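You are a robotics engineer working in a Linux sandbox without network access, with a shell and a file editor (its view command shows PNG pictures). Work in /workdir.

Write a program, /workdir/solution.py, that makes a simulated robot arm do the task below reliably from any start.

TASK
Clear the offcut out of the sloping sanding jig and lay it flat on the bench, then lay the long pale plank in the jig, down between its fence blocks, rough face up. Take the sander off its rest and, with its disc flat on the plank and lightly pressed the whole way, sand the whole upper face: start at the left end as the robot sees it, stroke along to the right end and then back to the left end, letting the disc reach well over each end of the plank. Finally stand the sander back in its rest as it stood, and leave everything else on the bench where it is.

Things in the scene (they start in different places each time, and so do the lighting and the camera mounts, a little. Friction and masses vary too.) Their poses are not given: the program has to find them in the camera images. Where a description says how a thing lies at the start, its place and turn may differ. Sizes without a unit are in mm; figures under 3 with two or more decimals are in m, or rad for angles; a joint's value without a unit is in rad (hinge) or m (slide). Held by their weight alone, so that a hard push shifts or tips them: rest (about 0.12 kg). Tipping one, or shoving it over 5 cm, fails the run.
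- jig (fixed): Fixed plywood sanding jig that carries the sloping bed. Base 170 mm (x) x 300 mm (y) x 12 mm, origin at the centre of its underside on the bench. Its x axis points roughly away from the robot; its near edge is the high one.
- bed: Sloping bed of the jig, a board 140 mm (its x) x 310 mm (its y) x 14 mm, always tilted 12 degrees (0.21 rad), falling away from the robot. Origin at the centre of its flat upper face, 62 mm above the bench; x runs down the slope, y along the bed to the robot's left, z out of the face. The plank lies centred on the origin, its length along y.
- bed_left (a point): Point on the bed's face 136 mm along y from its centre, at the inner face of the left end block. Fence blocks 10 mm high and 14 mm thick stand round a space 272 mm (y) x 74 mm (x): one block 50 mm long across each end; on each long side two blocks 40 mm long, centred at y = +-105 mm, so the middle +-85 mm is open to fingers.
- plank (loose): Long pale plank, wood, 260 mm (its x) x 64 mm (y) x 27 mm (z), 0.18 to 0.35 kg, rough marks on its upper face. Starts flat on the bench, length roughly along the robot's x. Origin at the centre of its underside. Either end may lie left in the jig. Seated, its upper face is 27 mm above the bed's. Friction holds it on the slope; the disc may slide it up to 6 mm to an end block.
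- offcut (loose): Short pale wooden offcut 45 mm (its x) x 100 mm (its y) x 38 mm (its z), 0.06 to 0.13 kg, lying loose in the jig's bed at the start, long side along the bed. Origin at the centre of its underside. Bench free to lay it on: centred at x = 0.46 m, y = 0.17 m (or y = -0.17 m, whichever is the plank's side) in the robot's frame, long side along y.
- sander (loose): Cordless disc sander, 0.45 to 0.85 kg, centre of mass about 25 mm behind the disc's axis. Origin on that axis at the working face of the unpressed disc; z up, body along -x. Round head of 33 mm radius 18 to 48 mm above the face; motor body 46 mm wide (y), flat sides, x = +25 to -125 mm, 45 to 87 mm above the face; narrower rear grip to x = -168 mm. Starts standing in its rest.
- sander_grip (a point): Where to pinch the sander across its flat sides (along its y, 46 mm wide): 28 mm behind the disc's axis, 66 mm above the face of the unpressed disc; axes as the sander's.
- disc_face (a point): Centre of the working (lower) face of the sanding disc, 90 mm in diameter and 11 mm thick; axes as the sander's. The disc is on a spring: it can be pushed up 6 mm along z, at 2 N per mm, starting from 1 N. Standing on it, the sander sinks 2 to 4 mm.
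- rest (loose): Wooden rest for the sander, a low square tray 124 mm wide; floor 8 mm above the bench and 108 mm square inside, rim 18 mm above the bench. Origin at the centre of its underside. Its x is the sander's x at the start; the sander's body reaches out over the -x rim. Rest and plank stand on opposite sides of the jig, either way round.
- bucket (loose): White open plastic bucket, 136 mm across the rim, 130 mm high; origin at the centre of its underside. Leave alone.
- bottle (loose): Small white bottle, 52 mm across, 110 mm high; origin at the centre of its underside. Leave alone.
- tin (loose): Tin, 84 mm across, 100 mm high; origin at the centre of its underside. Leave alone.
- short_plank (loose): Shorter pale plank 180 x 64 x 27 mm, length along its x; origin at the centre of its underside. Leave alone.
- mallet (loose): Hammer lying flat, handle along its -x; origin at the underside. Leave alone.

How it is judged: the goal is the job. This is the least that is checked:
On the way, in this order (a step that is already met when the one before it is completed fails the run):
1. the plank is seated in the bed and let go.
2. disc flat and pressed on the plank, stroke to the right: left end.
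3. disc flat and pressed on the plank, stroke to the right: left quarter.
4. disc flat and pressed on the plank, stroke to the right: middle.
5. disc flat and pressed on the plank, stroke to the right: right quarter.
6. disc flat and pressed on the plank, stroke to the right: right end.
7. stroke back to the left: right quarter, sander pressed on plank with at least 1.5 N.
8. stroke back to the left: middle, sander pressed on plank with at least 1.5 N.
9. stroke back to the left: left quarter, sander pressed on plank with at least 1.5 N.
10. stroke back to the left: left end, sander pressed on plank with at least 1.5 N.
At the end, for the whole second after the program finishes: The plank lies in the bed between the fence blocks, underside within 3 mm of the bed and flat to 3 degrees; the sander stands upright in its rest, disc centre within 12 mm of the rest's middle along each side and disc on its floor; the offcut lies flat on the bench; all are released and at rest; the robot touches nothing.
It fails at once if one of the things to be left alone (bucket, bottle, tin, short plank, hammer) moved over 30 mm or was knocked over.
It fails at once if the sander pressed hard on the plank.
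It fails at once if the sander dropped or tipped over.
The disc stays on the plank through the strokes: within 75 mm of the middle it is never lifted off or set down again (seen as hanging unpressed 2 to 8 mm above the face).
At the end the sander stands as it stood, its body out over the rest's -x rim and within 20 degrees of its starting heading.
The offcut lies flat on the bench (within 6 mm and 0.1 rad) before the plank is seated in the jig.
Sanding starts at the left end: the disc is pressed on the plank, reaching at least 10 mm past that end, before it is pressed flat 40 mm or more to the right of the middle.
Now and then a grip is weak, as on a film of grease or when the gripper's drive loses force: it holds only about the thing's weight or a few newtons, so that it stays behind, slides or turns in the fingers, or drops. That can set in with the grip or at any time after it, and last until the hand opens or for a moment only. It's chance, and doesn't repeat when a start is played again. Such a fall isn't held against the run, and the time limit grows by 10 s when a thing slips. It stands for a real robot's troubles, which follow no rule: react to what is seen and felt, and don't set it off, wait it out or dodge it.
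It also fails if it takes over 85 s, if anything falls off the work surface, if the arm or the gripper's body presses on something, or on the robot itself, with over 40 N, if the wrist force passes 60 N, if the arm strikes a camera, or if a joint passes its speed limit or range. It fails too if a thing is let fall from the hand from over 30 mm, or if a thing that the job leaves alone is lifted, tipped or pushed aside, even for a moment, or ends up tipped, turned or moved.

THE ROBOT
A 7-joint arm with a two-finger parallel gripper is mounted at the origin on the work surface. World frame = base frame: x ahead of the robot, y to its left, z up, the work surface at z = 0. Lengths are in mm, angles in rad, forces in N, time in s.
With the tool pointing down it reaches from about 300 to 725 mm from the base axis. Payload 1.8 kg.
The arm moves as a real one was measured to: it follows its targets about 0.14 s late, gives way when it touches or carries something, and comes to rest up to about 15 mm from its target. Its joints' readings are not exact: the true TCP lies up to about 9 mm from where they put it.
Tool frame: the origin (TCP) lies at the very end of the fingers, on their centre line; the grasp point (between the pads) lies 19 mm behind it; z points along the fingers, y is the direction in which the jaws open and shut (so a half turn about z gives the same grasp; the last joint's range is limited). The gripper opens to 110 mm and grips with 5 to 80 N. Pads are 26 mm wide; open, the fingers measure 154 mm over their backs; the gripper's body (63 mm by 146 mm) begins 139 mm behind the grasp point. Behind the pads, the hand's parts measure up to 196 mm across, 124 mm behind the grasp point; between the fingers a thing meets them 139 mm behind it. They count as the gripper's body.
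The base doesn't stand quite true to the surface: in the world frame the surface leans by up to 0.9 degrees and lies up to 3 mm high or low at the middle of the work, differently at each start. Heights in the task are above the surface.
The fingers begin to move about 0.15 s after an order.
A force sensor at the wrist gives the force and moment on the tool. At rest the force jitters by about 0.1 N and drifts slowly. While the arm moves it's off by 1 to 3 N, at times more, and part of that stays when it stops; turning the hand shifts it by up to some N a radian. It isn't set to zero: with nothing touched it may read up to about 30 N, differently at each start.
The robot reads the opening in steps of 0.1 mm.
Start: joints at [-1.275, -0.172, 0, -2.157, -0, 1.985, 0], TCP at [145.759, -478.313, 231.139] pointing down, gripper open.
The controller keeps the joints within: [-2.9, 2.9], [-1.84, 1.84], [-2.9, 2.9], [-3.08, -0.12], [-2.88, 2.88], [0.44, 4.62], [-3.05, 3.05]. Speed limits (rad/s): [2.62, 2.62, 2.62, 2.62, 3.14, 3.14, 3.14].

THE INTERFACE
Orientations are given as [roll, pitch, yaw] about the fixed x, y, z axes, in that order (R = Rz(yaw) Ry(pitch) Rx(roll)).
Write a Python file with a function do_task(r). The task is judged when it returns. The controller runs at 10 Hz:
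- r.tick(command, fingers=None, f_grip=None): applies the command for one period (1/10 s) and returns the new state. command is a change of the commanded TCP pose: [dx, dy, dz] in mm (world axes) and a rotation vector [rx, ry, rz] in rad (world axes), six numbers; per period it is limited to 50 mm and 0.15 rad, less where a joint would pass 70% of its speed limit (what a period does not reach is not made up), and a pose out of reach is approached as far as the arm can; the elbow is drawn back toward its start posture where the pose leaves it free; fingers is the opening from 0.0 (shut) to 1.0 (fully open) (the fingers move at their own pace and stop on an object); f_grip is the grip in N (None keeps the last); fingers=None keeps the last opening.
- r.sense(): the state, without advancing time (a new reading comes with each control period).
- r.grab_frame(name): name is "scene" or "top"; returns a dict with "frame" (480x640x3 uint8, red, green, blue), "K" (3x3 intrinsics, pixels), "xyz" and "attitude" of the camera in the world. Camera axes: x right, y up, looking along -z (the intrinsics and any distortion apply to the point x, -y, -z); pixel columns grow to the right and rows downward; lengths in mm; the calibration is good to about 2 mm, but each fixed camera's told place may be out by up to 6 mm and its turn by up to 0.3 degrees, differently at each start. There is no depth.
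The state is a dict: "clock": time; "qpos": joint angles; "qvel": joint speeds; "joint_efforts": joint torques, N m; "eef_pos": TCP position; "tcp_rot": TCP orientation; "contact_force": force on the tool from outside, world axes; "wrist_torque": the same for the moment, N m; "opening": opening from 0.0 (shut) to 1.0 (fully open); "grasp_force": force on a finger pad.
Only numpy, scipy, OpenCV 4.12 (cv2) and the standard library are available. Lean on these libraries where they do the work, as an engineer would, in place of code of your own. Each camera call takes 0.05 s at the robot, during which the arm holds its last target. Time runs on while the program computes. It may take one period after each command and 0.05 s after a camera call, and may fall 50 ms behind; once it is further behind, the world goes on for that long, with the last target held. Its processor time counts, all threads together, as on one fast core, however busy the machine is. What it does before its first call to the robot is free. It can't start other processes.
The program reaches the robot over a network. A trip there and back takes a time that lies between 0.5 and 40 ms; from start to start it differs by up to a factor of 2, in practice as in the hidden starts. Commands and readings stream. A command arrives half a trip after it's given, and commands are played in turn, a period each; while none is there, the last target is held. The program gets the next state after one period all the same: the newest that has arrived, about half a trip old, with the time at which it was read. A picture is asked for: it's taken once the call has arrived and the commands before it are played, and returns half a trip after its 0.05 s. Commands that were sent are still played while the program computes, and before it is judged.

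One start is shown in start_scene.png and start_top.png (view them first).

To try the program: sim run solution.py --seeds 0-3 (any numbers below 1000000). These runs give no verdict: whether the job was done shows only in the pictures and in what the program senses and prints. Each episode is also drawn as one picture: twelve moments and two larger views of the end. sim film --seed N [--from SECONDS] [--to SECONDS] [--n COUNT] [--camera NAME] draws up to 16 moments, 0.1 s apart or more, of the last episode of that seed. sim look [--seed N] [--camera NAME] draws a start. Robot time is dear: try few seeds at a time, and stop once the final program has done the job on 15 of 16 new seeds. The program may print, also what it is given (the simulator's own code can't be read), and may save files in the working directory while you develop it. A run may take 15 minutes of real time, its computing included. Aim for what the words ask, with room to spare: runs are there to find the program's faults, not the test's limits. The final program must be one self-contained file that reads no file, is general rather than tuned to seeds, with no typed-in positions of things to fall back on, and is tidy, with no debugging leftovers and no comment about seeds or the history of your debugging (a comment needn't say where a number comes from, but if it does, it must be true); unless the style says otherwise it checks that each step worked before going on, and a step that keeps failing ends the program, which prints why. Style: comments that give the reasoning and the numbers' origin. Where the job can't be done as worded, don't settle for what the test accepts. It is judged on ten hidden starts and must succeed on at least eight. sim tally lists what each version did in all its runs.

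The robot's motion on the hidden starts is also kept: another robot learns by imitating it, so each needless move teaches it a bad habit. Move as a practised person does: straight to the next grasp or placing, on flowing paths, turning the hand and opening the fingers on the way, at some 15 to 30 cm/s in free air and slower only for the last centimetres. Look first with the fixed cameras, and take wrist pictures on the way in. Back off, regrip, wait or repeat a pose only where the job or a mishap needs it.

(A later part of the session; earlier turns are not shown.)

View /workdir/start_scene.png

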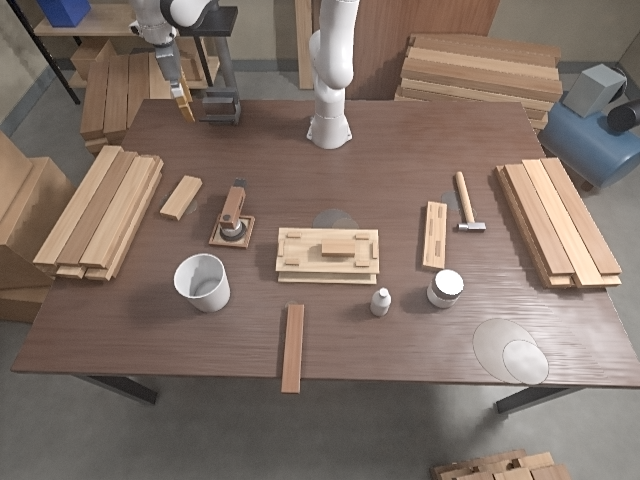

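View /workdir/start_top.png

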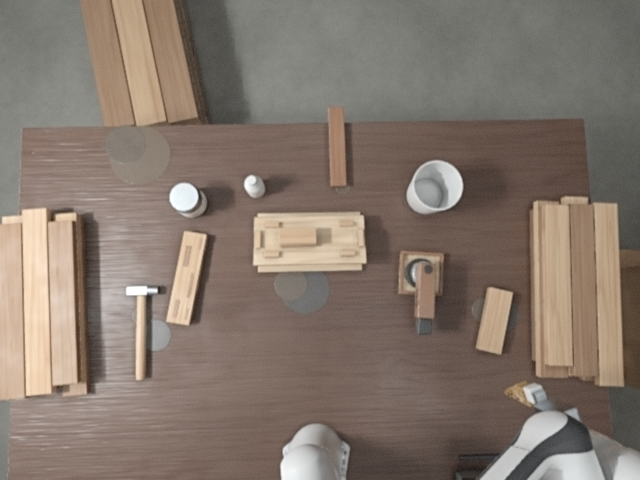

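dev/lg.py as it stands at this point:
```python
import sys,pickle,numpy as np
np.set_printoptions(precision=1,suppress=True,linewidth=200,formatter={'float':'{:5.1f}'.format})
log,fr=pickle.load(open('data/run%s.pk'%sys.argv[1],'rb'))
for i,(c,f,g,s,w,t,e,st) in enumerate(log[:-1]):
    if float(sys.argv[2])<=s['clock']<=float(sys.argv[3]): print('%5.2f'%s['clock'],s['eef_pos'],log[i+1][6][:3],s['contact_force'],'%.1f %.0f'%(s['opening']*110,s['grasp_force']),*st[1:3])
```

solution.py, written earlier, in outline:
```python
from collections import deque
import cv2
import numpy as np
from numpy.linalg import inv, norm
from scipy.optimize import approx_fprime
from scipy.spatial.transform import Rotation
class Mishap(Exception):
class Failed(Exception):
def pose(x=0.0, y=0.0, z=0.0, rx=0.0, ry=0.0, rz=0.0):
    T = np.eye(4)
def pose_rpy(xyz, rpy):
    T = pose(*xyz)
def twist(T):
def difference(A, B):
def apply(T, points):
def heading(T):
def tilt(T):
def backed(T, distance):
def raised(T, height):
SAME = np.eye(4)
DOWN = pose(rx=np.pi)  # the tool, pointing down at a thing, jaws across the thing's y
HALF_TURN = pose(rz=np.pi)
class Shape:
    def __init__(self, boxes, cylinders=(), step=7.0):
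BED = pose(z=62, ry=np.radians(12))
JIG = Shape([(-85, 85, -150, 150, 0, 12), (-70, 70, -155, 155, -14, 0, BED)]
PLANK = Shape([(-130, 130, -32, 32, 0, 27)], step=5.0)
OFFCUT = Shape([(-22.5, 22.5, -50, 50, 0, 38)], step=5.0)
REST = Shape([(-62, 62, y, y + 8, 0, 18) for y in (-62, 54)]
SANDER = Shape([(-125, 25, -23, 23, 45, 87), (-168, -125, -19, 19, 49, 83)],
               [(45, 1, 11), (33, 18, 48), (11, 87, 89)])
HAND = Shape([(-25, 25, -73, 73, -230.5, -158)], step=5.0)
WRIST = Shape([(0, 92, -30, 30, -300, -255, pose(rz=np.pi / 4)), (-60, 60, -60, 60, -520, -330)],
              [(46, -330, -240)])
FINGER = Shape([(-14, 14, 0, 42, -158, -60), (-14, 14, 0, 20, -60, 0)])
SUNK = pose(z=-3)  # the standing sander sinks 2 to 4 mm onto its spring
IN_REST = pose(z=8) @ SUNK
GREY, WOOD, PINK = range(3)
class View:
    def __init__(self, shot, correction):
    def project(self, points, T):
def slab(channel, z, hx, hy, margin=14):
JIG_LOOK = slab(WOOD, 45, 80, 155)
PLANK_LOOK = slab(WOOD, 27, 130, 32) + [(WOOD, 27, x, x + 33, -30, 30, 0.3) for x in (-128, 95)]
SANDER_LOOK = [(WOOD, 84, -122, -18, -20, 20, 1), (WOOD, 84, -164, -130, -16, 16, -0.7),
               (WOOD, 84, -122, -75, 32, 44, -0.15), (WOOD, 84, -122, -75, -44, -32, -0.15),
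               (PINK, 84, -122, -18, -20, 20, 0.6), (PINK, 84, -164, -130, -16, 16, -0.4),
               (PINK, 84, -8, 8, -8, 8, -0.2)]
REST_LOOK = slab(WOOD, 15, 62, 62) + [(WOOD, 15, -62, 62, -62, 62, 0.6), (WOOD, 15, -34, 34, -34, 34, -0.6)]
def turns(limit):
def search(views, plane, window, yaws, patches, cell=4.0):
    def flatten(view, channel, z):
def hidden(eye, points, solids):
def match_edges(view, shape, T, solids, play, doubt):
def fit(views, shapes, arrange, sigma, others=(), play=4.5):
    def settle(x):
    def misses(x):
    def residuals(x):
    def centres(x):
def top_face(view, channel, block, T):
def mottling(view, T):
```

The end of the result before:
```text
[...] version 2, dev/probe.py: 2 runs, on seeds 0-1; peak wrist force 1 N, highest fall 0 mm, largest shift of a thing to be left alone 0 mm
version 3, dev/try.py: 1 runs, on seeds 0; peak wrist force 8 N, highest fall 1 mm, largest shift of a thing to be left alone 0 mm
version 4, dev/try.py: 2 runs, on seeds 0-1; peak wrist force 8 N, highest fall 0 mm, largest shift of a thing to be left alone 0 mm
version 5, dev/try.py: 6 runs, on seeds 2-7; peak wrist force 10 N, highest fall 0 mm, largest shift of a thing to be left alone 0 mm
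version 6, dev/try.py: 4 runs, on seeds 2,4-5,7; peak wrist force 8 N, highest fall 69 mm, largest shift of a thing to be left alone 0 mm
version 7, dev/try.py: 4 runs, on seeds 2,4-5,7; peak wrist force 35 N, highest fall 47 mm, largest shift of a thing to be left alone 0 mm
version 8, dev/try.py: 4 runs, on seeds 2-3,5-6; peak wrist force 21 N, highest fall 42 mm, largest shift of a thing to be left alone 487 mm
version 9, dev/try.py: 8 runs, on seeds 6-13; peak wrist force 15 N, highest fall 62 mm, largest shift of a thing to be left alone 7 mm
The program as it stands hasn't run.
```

```bash
cd /workdir && python dev/lg.py 446648 10 17; sim film --seed 12 --from 11.8 --to 15 --n 16 --camera top; cat dev/t1.py
```

```text
10.08 [474.5 -276.7 113.2] [  0.3  -1.2  -0.2] [  2.3   5.2  -0.7] 88.0 0 move travel
10.18 [474.7 -281.9 104.7] [  1.0  -0.9   0.5] [  1.9   5.4  -0.5] 88.0 0 move travel
10.28 [475.3 -285.2  92.7] [  0.9  -0.1   0.8] [  2.3   5.3  -2.2] 88.0 0 move travel
10.38 [475.6 -286.0  77.7] [  0.7   0.1   1.1] [  1.8   5.7  -0.9] 88.0 0 move travel
10.48 [475.5 -285.7  61.8] [  0.9  -0.4   1.3] [  1.9   6.1  -1.2] 88.0 0 feel _f
10.58 [475.2 -285.3  47.1] [  1.3  -0.8   1.1] [  2.2   5.6  -2.7] 88.0 0 feel _f
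10.68 [475.1 -285.3  35.2] [  1.4  -0.9   0.5] [  2.1   5.6  -1.4] 88.0 0 feel _f
10.78 [475.6 -285.7  26.8] [  1.0  -0.5  -0.3] [  2.2   5.3  -1.9] 88.0 0 feel _f
10.88 [476.1 -286.3  21.2] [  0.5   0.0  -0.9] [  1.5   5.9  -2.0] 88.0 0 feel _f
10.98 [476.3 -286.7  17.5] [  0.3   0.4  -0.9] [  2.5   5.9  -0.6] 88.0 0 feel _f
11.08 [476.3 -286.9  14.3] [  0.3   0.6  -0.6] [  2.0   5.8  -1.4] 88.0 0 feel _f
11.18 [476.4 -286.9  11.2] [  0.3   0.6  -0.4] [  2.1   5.0  -2.0] 88.0 0 feel _f
11.28 [476.7 -286.7   8.2] [  0.0   0.4  -0.3] [  1.6   5.9  -1.6] 88.0 0 feel _f
11.38 [476.9 -286.7   6.3] [  0.0   0.0   0.0] [ -1.8   8.0   7.8] 88.0 5 feel _f
11.48 [477.0 -286.8   6.5] [ -0.3   0.4  -0.1] [ -0.9   7.4   6.0] 88.0 4 move take
11.58 [477.0 -286.8   6.9] [ -0.3   0.4  -0.4] [  0.6   6.5   1.3] 88.0 1 take seat_plank
11.68 [477.0 -286.8   7.0] [ -0.4   0.4   0.1] [  0.8   6.7   0.7] 88.0 1 close take
11.78 [477.0 -286.8   7.0] [ -0.4   0.4   0.9] [  2.0   5.0   0.3] 85.0 1 close take
11.88 [476.9 -287.2   7.2] [ -0.4   0.9   1.4] [  1.8   5.0  -2.0] 61.4 60 close take
11.98 [476.9 -287.2   7.2] [ -0.5   0.8   2.0] [  1.3   5.3  -0.3] 61.4 60 close take
12.16 [477.0 -287.2   7.3] [ -0.5   0.8   2.1] [  1.9   5.1  -2.8] 61.4 60 lift take
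12.26 [476.8 -286.3   7.6] [ -0.4  -0.1   2.4] [  1.8   5.4  -4.6] 61.4 60 lift take
12.36 [476.3 -284.4   9.6] [  0.2  -2.0   2.7] [  2.6   5.7  -5.8] 61.4 60 lift take
12.46 [476.1 -283.3  14.6] [  0.4  -3.2   2.5] [  1.9   6.3  -5.9] 61.4 60 lift take
12.56 [476.4 -283.4  22.6] [  0.1  -3.2   1.7] [  2.1   6.9  -5.7] 61.4 60 lift take
12.66 [475.8 -284.2  32.3] [  0.7  -2.5   1.0] [  0.6   5.7  -5.2] 61.4 60 move seat_plank
12.76 [474.5 -285.6  43.2] [  1.5  -1.2   0.3] [  1.4   6.0  -4.9] 61.4 60 move seat_plank
12.86 [472.7 -286.4  56.6] [  1.2  -0.4  -0.6] [  1.8   5.0  -4.9] 61.4 60 move seat_plank
12.96 [470.2 -286.8  73.5] [ -0.5  -0.0  -2.2] [  2.1   5.3  -5.7] 61.4 60 move travel
13.06 [466.6 -285.3  91.4] [ -2.1  -0.3  -3.2] [  2.9   4.7  -4.9] 61.4 60 move travel
13.16 [463.8 -280.4 106.0] [ -2.6  -0.6  -2.7] [  1.4   4.5  -3.7] 61.4 60 move travel
13.26 [464.2 -271.0 114.6] [ -2.0  -0.7  -0.7] [  1.6   4.0  -3.1] 61.4 60 move travel
13.36 [468.7 -257.4 117.1] [ -0.9  -0.5   2.1] [  3.2   6.5  -5.2] 61.4 60 move travel
13.46 [473.6 -240.3 117.1] [  3.3  -0.3   3.5] [  0.7   4.9  -6.4] 61.4 60 move travel
13.56 [481.7 -222.0 118.8] [  5.5  -0.3   1.9] [ -0.4   3.5  -4.7] 61.4 60 move travel
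13.66 [494.2 -203.9 121.7] [  3.2   0.0  -0.9] [ -0.4   4.6  -6.2] 61.4 60 move travel
13.76 [508.5 -185.6 124.2] [ -0.8   0.1  -3.3] [  3.0   4.5  -4.6] 61.4 60 move travel
13.86 [521.0 -166.9 124.4] [ -3.1  -0.3  -3.5] [  2.0   5.4  -1.4] 61.4 60 move travel
13.96 [531.3 -147.6 122.6] [ -3.1  -1.2  -1.6] [  3.0   6.1  -4.7] 61.4 60 move travel
14.06 [540.5 -128.4 120.0] [ -2.0  -2.1   1.0] [  4.6   5.0  -4.4] 61.4 60 move travel
14.16 [549.6 -110.4 118.4] [ -0.8  -1.7   2.8] [  2.9   6.8  -5.0] 61.4 60 move travel
14.26 [559.4 -93.7 118.4] [ -0.2  -0.0   2.8] [  2.8   4.3  -5.0] 61.4 60 move travel
14.36 [570.0 -76.3 120.0] [ -0.6   0.9   1.4] [  1.6   3.1  -5.5] 61.4 60 move travel
14.46 [580.8 -57.7 121.9] [ -1.2   0.7  -0.5] [  3.3   6.5  -5.2] 61.4 60 move travel
14.56 [591.4 -38.5 123.2] [ -1.5  -0.1  -1.7] [  4.0   6.5  -5.2] 61.4 60 move travel
14.66 [601.5 -19.6 123.1] [ -1.3  -0.6  -1.6] [  1.5   8.1  -5.2] 61.4 60 move travel
14.76 [610.5  -2.6 120.9] [ -0.8  -0.4  -0.2] [  2.9   6.9  -4.3] 61.4 60 move travel
14.86 [616.7  10.8 115.8] [ -0.1   0.0   1.3] [  2.5   7.1  -3.7] 61.4 60 move seat_plank
14.96 [619.7  19.7 108.5] [  0.7   0.4   1.9] [  2.7   6.1  -5.4] 61.4 60 settle seat_plank
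15.06 [619.4  24.7 101.3] [  1.9   0.1   1.2] [  2.1   6.5  -5.8] 61.4 60 settle seat_plank
15.16 [619.4  26.0  95.4] [  1.0   0.1  -0.3] [  1.5   7.2  -5.4] 61.4 60 settle seat_plank
15.26 [618.8  24.8  91.4] [  0.7   1.4  -1.0] [  2.1   6.4  -5.2] 61.4 60 settle seat_plank
15.44 [618.3  22.3  89.8] [  0.8   3.9  -1.0] [  2.5   6.3  -4.9] 61.4 60 move seat_plank
15.54 [618.1  22.2  89.3] [  0.9   4.1  -1.1] [  2.5   5.9  -4.4] 61.4 60 feel _f
15.64 [617.9  23.6  88.1] [  1.0   2.6  -1.0] [  1.9   5.5  -4.0] 61.4 60 feel _f
15.74 [618.5  25.6  86.0] [  0.0   0.7  -0.8] [  2.2   6.1  -4.5] 61.4 60 feel _f
15.84 [619.0  26.6  82.9] [ -0.8  -0.2  -0.2] [  1.6   5.9  -4.5] 61.4 60 feel _f
15.94 [617.9  26.4  79.3] [ -0.3   0.0   0.5] [  2.6   5.7  -4.4] 61.4 60 feel _f
16.04 [616.3  26.0  76.2] [  0.8   0.5   0.8] [  2.6   5.9  -4.6] 61.4 60 feel _f
16.14 [615.0  25.5  73.9] [  1.5   1.0   0.5] [  2.1   5.7  -4.7] 61.4 60 feel _f
16.24 [614.7  25.1  72.1] [  1.2   1.4  -0.4] [  2.1   6.1  -4.3] 61.4 60 feel _f
16.34 [615.2  24.9  70.1] [  0.2   1.7  -1.1] [  2.5   6.3  -3.2] 61.4 60 feel _f
16.44 [615.4  24.9  68.9] [ -0.6   1.6  -2.5] [  2.4   5.8  -1.2] 61.4 60 feel _f
16.54 [615.8  25.0  68.7] [  0.0   0.0   0.0] [  0.9   5.5   4.4] 61.4 60 feel _f
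16.64 [615.9  25.0  68.6] [ -0.5   1.5   0.1] [  1.4   5.9   3.5] 61.4 60 release seat_plank
16.74 [616.0  25.1  68.7] [ -0.6   1.4   0.1] [  2.0   5.6  -0.9] 64.6 0 release seat_plank
16.84 [614.9  26.5  69.1] [  0.5   0.1  -0.3] [  1.1   5.7   0.4] 84.3 1 release seat_plank
picture: /workdir/pics/part_1_12.png
import sys,pickle,glob,time; sys.path.insert(0,'dev')
from p1 import *
np.set_printoptions(precision=2,suppress=True,linewidth=200)
def overlay(view,frame,things,c,sz=(480,400),z=4):
    u=view.project(c,np.eye(4)); M=np.array([[z,0,sz[0]/2-z*u[0]],[0,z,sz[1]/2-z*u[1]]])
    im=cv2.warpAffine(np.ascontiguousarray(frame[...,::-1]),M,sz,flags=cv2.INTER_CUBIC)
    sol=[(T@S,h) for sh,T in things for S,h in sh.solids]
    for sh,T in things:
        P=apply(T,sh.points); P=P[~hidden(view.T[:3,3],P,sol)]
        for p in view.project(P,np.eye(4))@M[:,:2].T+M[:,2]: cv2.circle(im,tuple(np.int32(p*16)),14,(255,0,0),-1,cv2.LINE_AA,4)
    return im
if __name__=='__main__':
  rows=[]
  for i,f in enumerate(sorted(glob.glob('data/g*'))):
    d=pickle.load(open(f,'rb')); R=[]
    for k in range(2):
        t=time.process_time(); v=[View(d[c][k]) for c in('top','scene')]
        P,x,q=survey(v); R.append(P)
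        if k==0: print(i,'t%.2f'%(time.process_time()-t),q,'bench',x[:3]*[1,57,57],'cam',x[3:15]*np.tile([1,1,1,57,57,57],2),'sand',x[-3:])
    print('\n   ',[np.r_[T[:2,3],heading(T)] for T in P[:4]],twist(inv(P[0]@BED)@P[1])[[0,1,5]],np.array([np.linalg.norm((a-b)[:3,3]) for a,b in zip(*R)]))
    if i in (2,8):
      for vv,c in zip(v,('top','scene')):
        rows.append(np.hstack([overlay(vv,d[c][k]['frame'],list(zip([JIG,OFFCUT,PLANK,REST,SANDER],P)),apply(P[j],o),sz=s) for j,o,s in ((0,[0,0,40],(560,420)),(2,[0,0,20],(360,420)),(4,[-50,0,40],(400,420)))]))
  cv2.imwrite('pics/z.png',np.vstack(rows))
```

View /workdir/pics/part_1_12.png

```bash
cd /workdir && python - <<'E'
import pickle,cv2,numpy as np
log,fr=pickle.load(open('data/run446648.pk','rb'))
print([(n,round(s['clock'],1)) for n,o,s in fr])
a=fr[1][1]['frame'].astype(int)
ims=[np.clip(128+(f[1]['frame'].astype(int)-a)*2,0,255).astype(np.uint8)[100:380,100:560,::-1] for f in fr[2:10]]
ims=[fr[0][1]['frame'][100:380,100:560,::-1],fr[1][1]['frame'][100:380,100:560,::-1]]+ims[:7]
cv2.imwrite('pics/c.png',cv2.resize(np.vstack([np.hstack(ims[i:i+3]) for i in range(0,9,3)]),None,fx=1.3,fy=1.3))
E
```

View /workdir/pics/c.png

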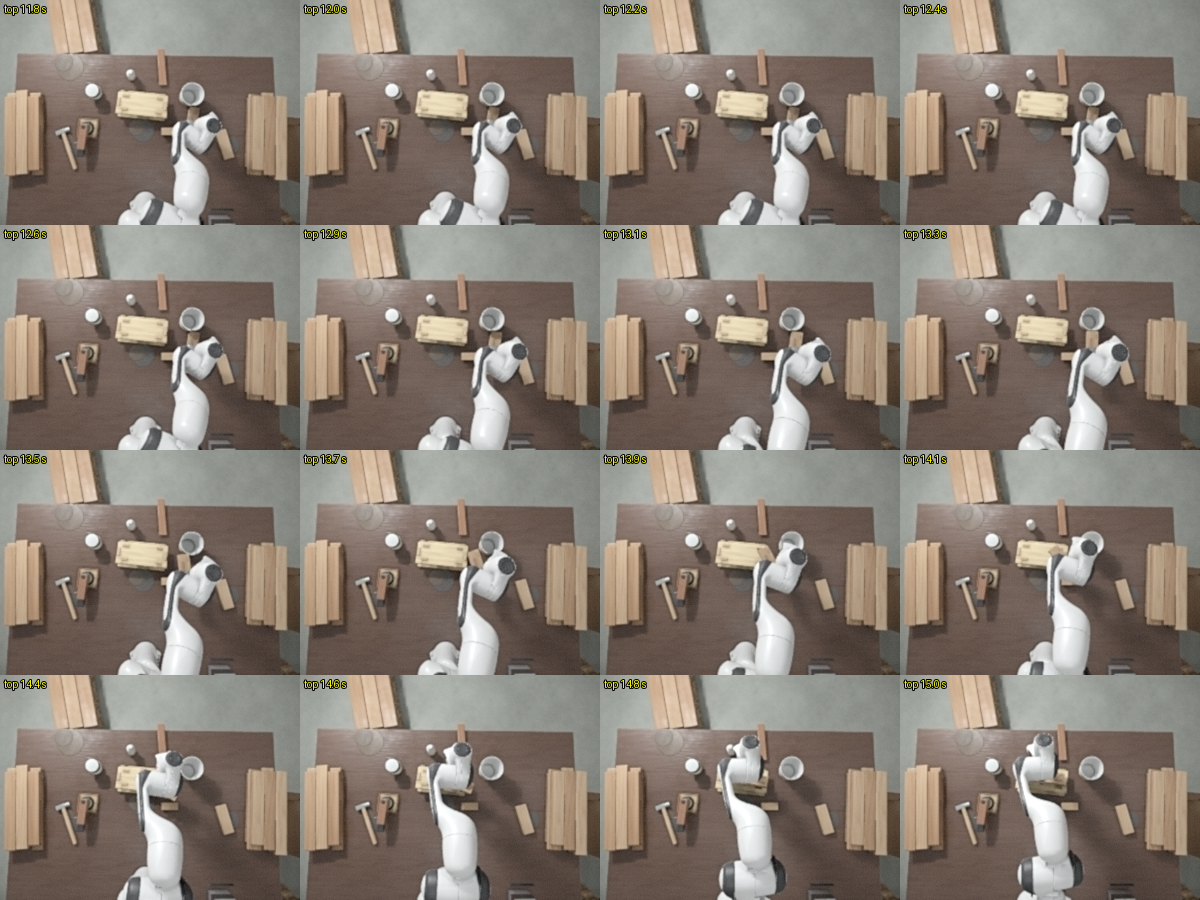

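```text
[('top', 0.1), ('scene', 0.1), ('scene', 4.7), ('scene', 7.9), ('scene', 12.1), ('scene', 15.3), ('scene', 16.9), ('scene', 20.3), ('scene', 23.1), ('scene', 32.9), ('scene', 34.5), ('scene', 35.4)]
```

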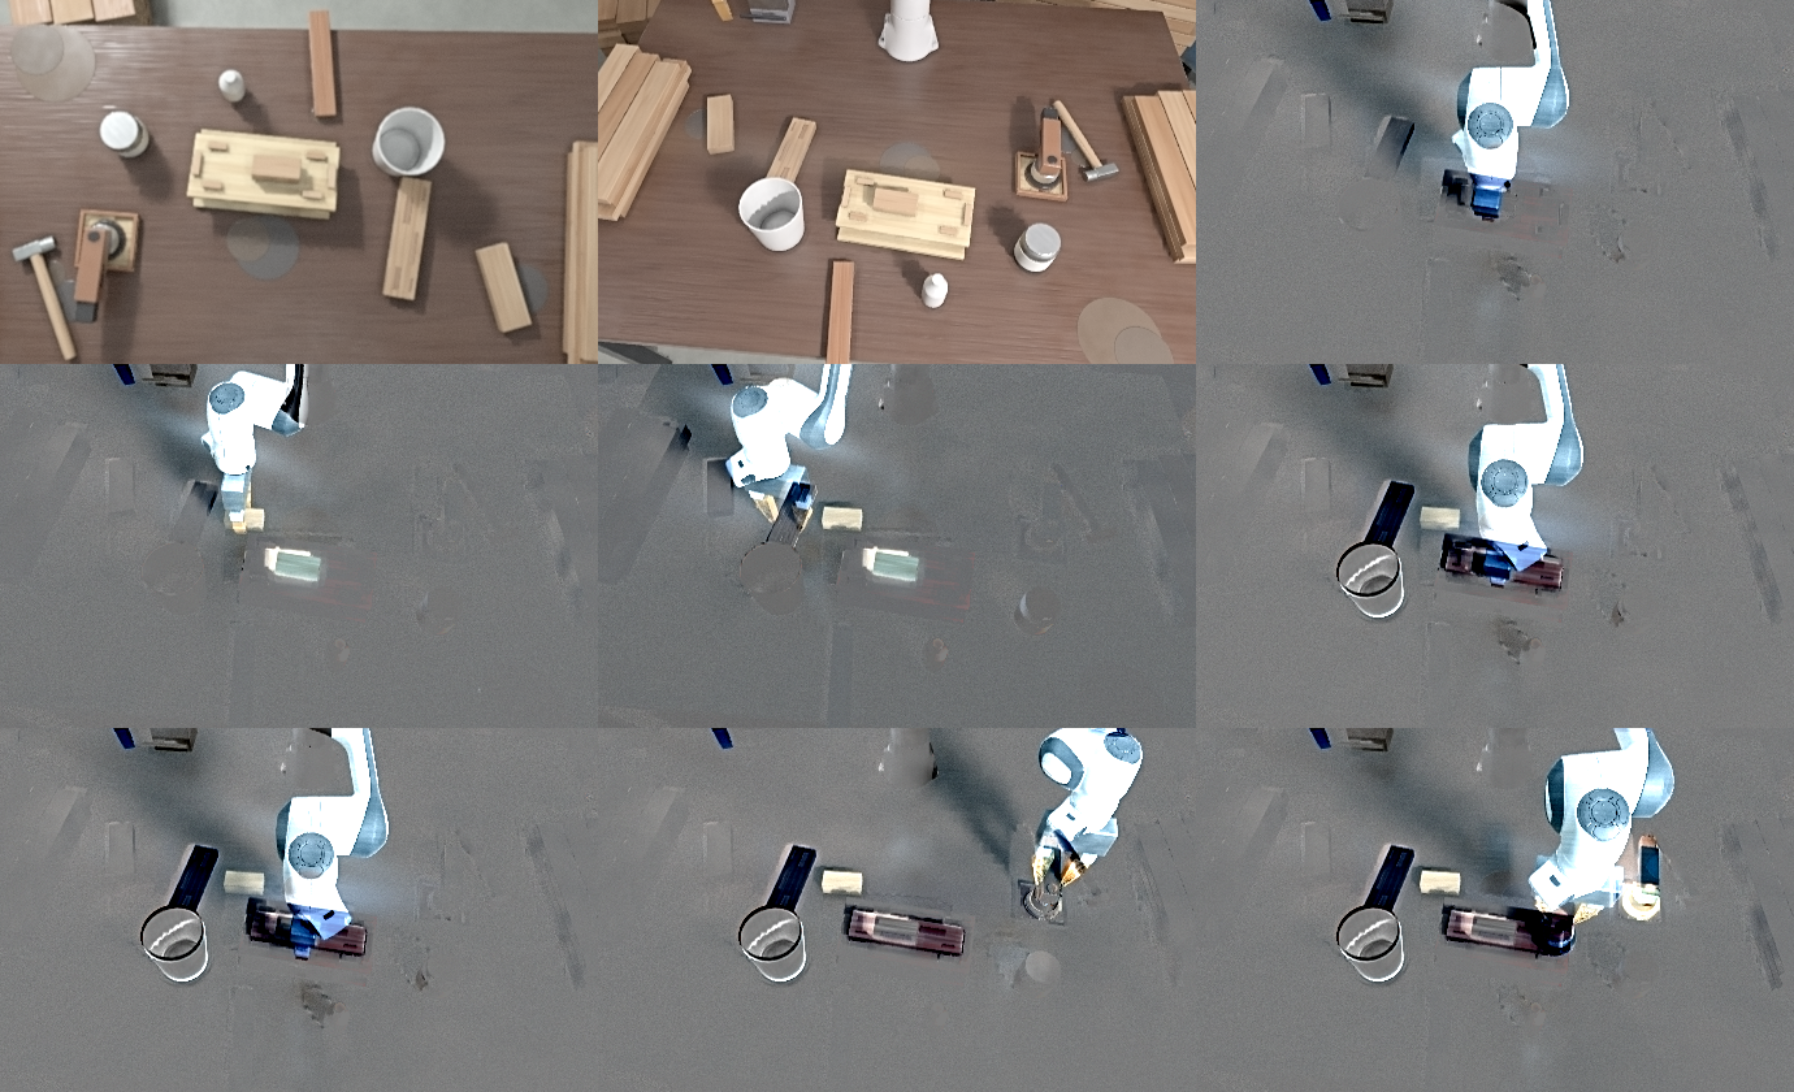

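```bash
cd /workdir && ls data/old | head -3; cat > dev/bk.py <<'E'
import sys,glob,pickle; sys.path.insert(0,'/workdir');sys.path.insert(0,'dev')
from t1 import overlay
from solution import *
np.set_printoptions(precision=0,suppress=True,linewidth=200)
B=Shape([],[(68,129,130)]);ims=[]
def gap(p,T,hx,hy): return norm(np.maximum(abs(apply(inv(T),p)[:2])-[hx,hy],0))
for f in sorted(glob.glob('/workdir/data/g*'))+sorted(glob.glob('data/old/g*')):
    d=pickle.load(open(f,'rb'))
    class R:
        def sense(s): return d['s']
        def grab_frame(s,n): return d[n][0]
    try: j=Job(R())
    except Failed as e: print(e);continue
    vs=[j.view('top'),j.view('scene')]
    W=[]
    for v,c in zip(vs,('top','scene')):
        w=j.view(c);fr=d[c][0]['frame'].astype(np.float32);w.image=np.dstack([np.clip(fr[...,2]-3*abs(fr[...,0]-fr[...,2]),0,130)]*3);W.append(w)
    b,_=search(W,SAME,(560,850,-480,480),[0],slab(0,128,55,55,25))
    for k in range(2): b,q=j.refit(vs,B,b,[10,10,0,0,0,0],play=6)
    p=b[:3,3]
    print(f[-6:],p[:2],'q%.2f'%q,'rim gap: jig %.0f plank %.0f rest %.0f'%tuple(gap(p,*a)-68 for a in ((j.jig,85,155),(j.plank.T,130,32),(j.rest,62,62))),'in plank frame',apply(inv(j.plank.T),p)[:2],'plank',j.plank.T[:2,3])
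E
python dev/bk.py
```

```text
g216760570_0.pk
g216761003_1.pk
g216781765_2.pk
8_0.pk [ 685. -382.] q0.88 rim gap: jig 143 plank 671 rest 67 in plank frame [ 243. -763.] plank [494. 395.]
5_1.pk [728. 373.] q1.00 rim gap: jig 150 plank 25 rest 544 in plank frame [169. 116.] plank [551. 270.]
6_2.pk [700. 315.] q0.97 rim gap: jig 45 plank 33 rest 449 in plank frame [217. -82.] plank [473. 366.]
2_3.pk [ 704. -293.] q0.18 rim gap: jig 25 plank 2 rest 541 in plank frame [199. -46.] plank [ 501. -311.]
0_4.pk [749. 378.] q1.00 rim gap: jig 177 plank 37 rest 615 in plank frame [233.  51.] plank [510. 382.]
1_5.pk [703. 334.] q0.88 rim gap: jig 147 plank 64 rest 502 in plank frame [248. -91.] plank [439. 354.]
2_6.pk [ 729. -381.] q0.27 rim gap: jig 252 plank -25 rest 645 in plank frame [160. -63.] plank [ 566. -326.]
1_7.pk [ 747. -341.] q0.74 rim gap: jig 121 plank 591 rest 77 in plank frame [ 356. -651.] plank [481. 351.]
0_8.pk [ 690. -322.] q0.87 rim gap: jig 55 plank 607 rest 83 in plank frame [ 131. -707.] plank [452. 355.]
4_9.pk [ 791. -326.] q0.17 rim gap: jig 115 plank 64 rest 521 in plank frame [262. -23.] plank [ 533. -375.]
cannot find the offcut
_11.pk [ 715. -354.] q0.71 rim gap: jig 137 plank 528 rest 34 in plank frame [ 314. -598.] plank [547. 301.]
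_12.pk [722. 349.] q0.98 rim gap: jig 91 plank 65 rest 535 in plank frame [241. 106.] plank [463. 303.]
_13.pk [687. 326.] q0.83 rim gap: jig 150 plank 66 rest 580 in plank frame [264. -21.] plank [422. 332.]
_14.pk [689. 328.] q0.98 rim gap: jig 73 plank 38 rest 562 in plank frame [210. 101.] plank [459. 298.]
_15.pk [ 711. -347.] q0.27 rim gap: jig 134 plank 582 rest 138 in plank frame [ 363. -639.] plank [526. 364.]
_16.pk [688. 375.] q0.85 rim gap: jig 150 plank 644 rest 107 in plank frame [232. 737.] plank [ 547. -385.]
_17.pk [746. 372.] q0.99 rim gap: jig 187 plank 679 rest 103 in plank frame [114. 779.] plank [ 455. -359.]
_18.pk [730. 373.] q1.00 rim gap: jig 137 plank 577 rest 68 in plank frame [ 40. 677.] plank [ 498. -264.]
cannot find the offcut
_20.pk [718. 354.] q0.96 rim gap: jig 128 plank 584 rest 127 in plank frame [ 54. 684.] plank [ 562. -314.]
_21.pk [690. 320.] q1.00 rim gap: jig 108 plank 70 rest 511 in plank frame [268.  16.] plank [423. 343.]
_22.pk [695. 331.] q0.99 rim gap: jig 144 plank 41 rest 563 in plank frame [238. -48.] plank [452. 344.]
_23.pk [671. 346.] q0.98 rim gap: jig 162 plank 547 rest 18 in plank frame [188. 644.] plank [ 480. -297.]
_24.pk [ 687. -378.] q0.24 rim gap: jig 204 plank -33 rest 594 in plank frame [109. -67.] plank [ 568. -332.]
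_25.pk [ 747. -317.] q0.73 rim gap: jig 78 plank 21 rest 518 in plank frame [219. -36.] plank [ 534. -257.]
_26.pk [ 766. -335.] q0.79 rim gap: jig 213 plank 50 rest 611 in plank frame [248. -37.] plank [ 515. -340.]
cannot find the offcut
_28.pk [ 691. -317.] q0.88 rim gap: jig 66 plank 25 rest 478 in plank frame [202. -91.] plank [ 472. -282.]
cannot find the offcut
0_0.pk [ 692. -339.] q0.79 rim gap: jig 208 plank 29 rest 583 in plank frame [214. -82.] plank [ 470. -281.]
3_1.pk [668. 351.] q0.82 rim gap: jig 164 plank 583 rest 39 in plank frame [262. 669.] plank [ 427. -326.]
5_2.pk [730. 313.] q0.88 rim gap: jig 157 plank 27 rest 498 in plank frame [225.  -5.] plank [505. 302.]
5_3.pk [716. 364.] q1.00 rim gap: jig 171 plank 560 rest 167 in plank frame [192. 657.] plank [ 480. -278.]
7_4.pk [ 751. -325.] q0.66 rim gap: jig 95 plank 627 rest 66 in plank frame [ 190. -724.] plank [447. 358.]
4_5.pk [728. 361.] q1.00 rim gap: jig 147 plank 56 rest 581 in plank frame [248. -69.] plank [471. 369.]
9_6.pk [ 754. -288.] q0.79 rim gap: jig 73 plank -6 rest 586 in plank frame [192.  38.] plank [ 559. -280.]
4_7.pk [ 740. -338.] q0.82 rim gap: jig 114 plank 41 rest 512 in plank frame [239.   8.] plank [ 503. -306.]
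1_8.pk [683. 373.] q0.83 rim gap: jig 140 plank 21 rest 604 in plank frame [181. 105.] plank [484. 307.]
6_9.pk [734. 367.] q1.00 rim gap: jig 201 plank 567 rest 116 in plank frame [287. 648.] plank [ 520. -308.]
_10.pk [ 665. -267.] q0.82 rim gap: jig 66 plank -10 rest 523 in plank frame [185.  48.] plank [ 474. -284.]
_11.pk [ 739. -313.] q0.92 rim gap: jig 68 plank 31 rest 607 in plank frame [198. 103.] plank [ 523. -370.]
_12.pk [ 704. -332.] q0.25 rim gap: jig 88 plank 3 rest 539 in plank frame [ 119. -103.] plank [ 556. -277.]
_13.pk [ 708. -299.] q0.94 rim gap: jig 39 plank 503 rest 84 in plank frame [ 351. -558.] plank [446. 306.]
```

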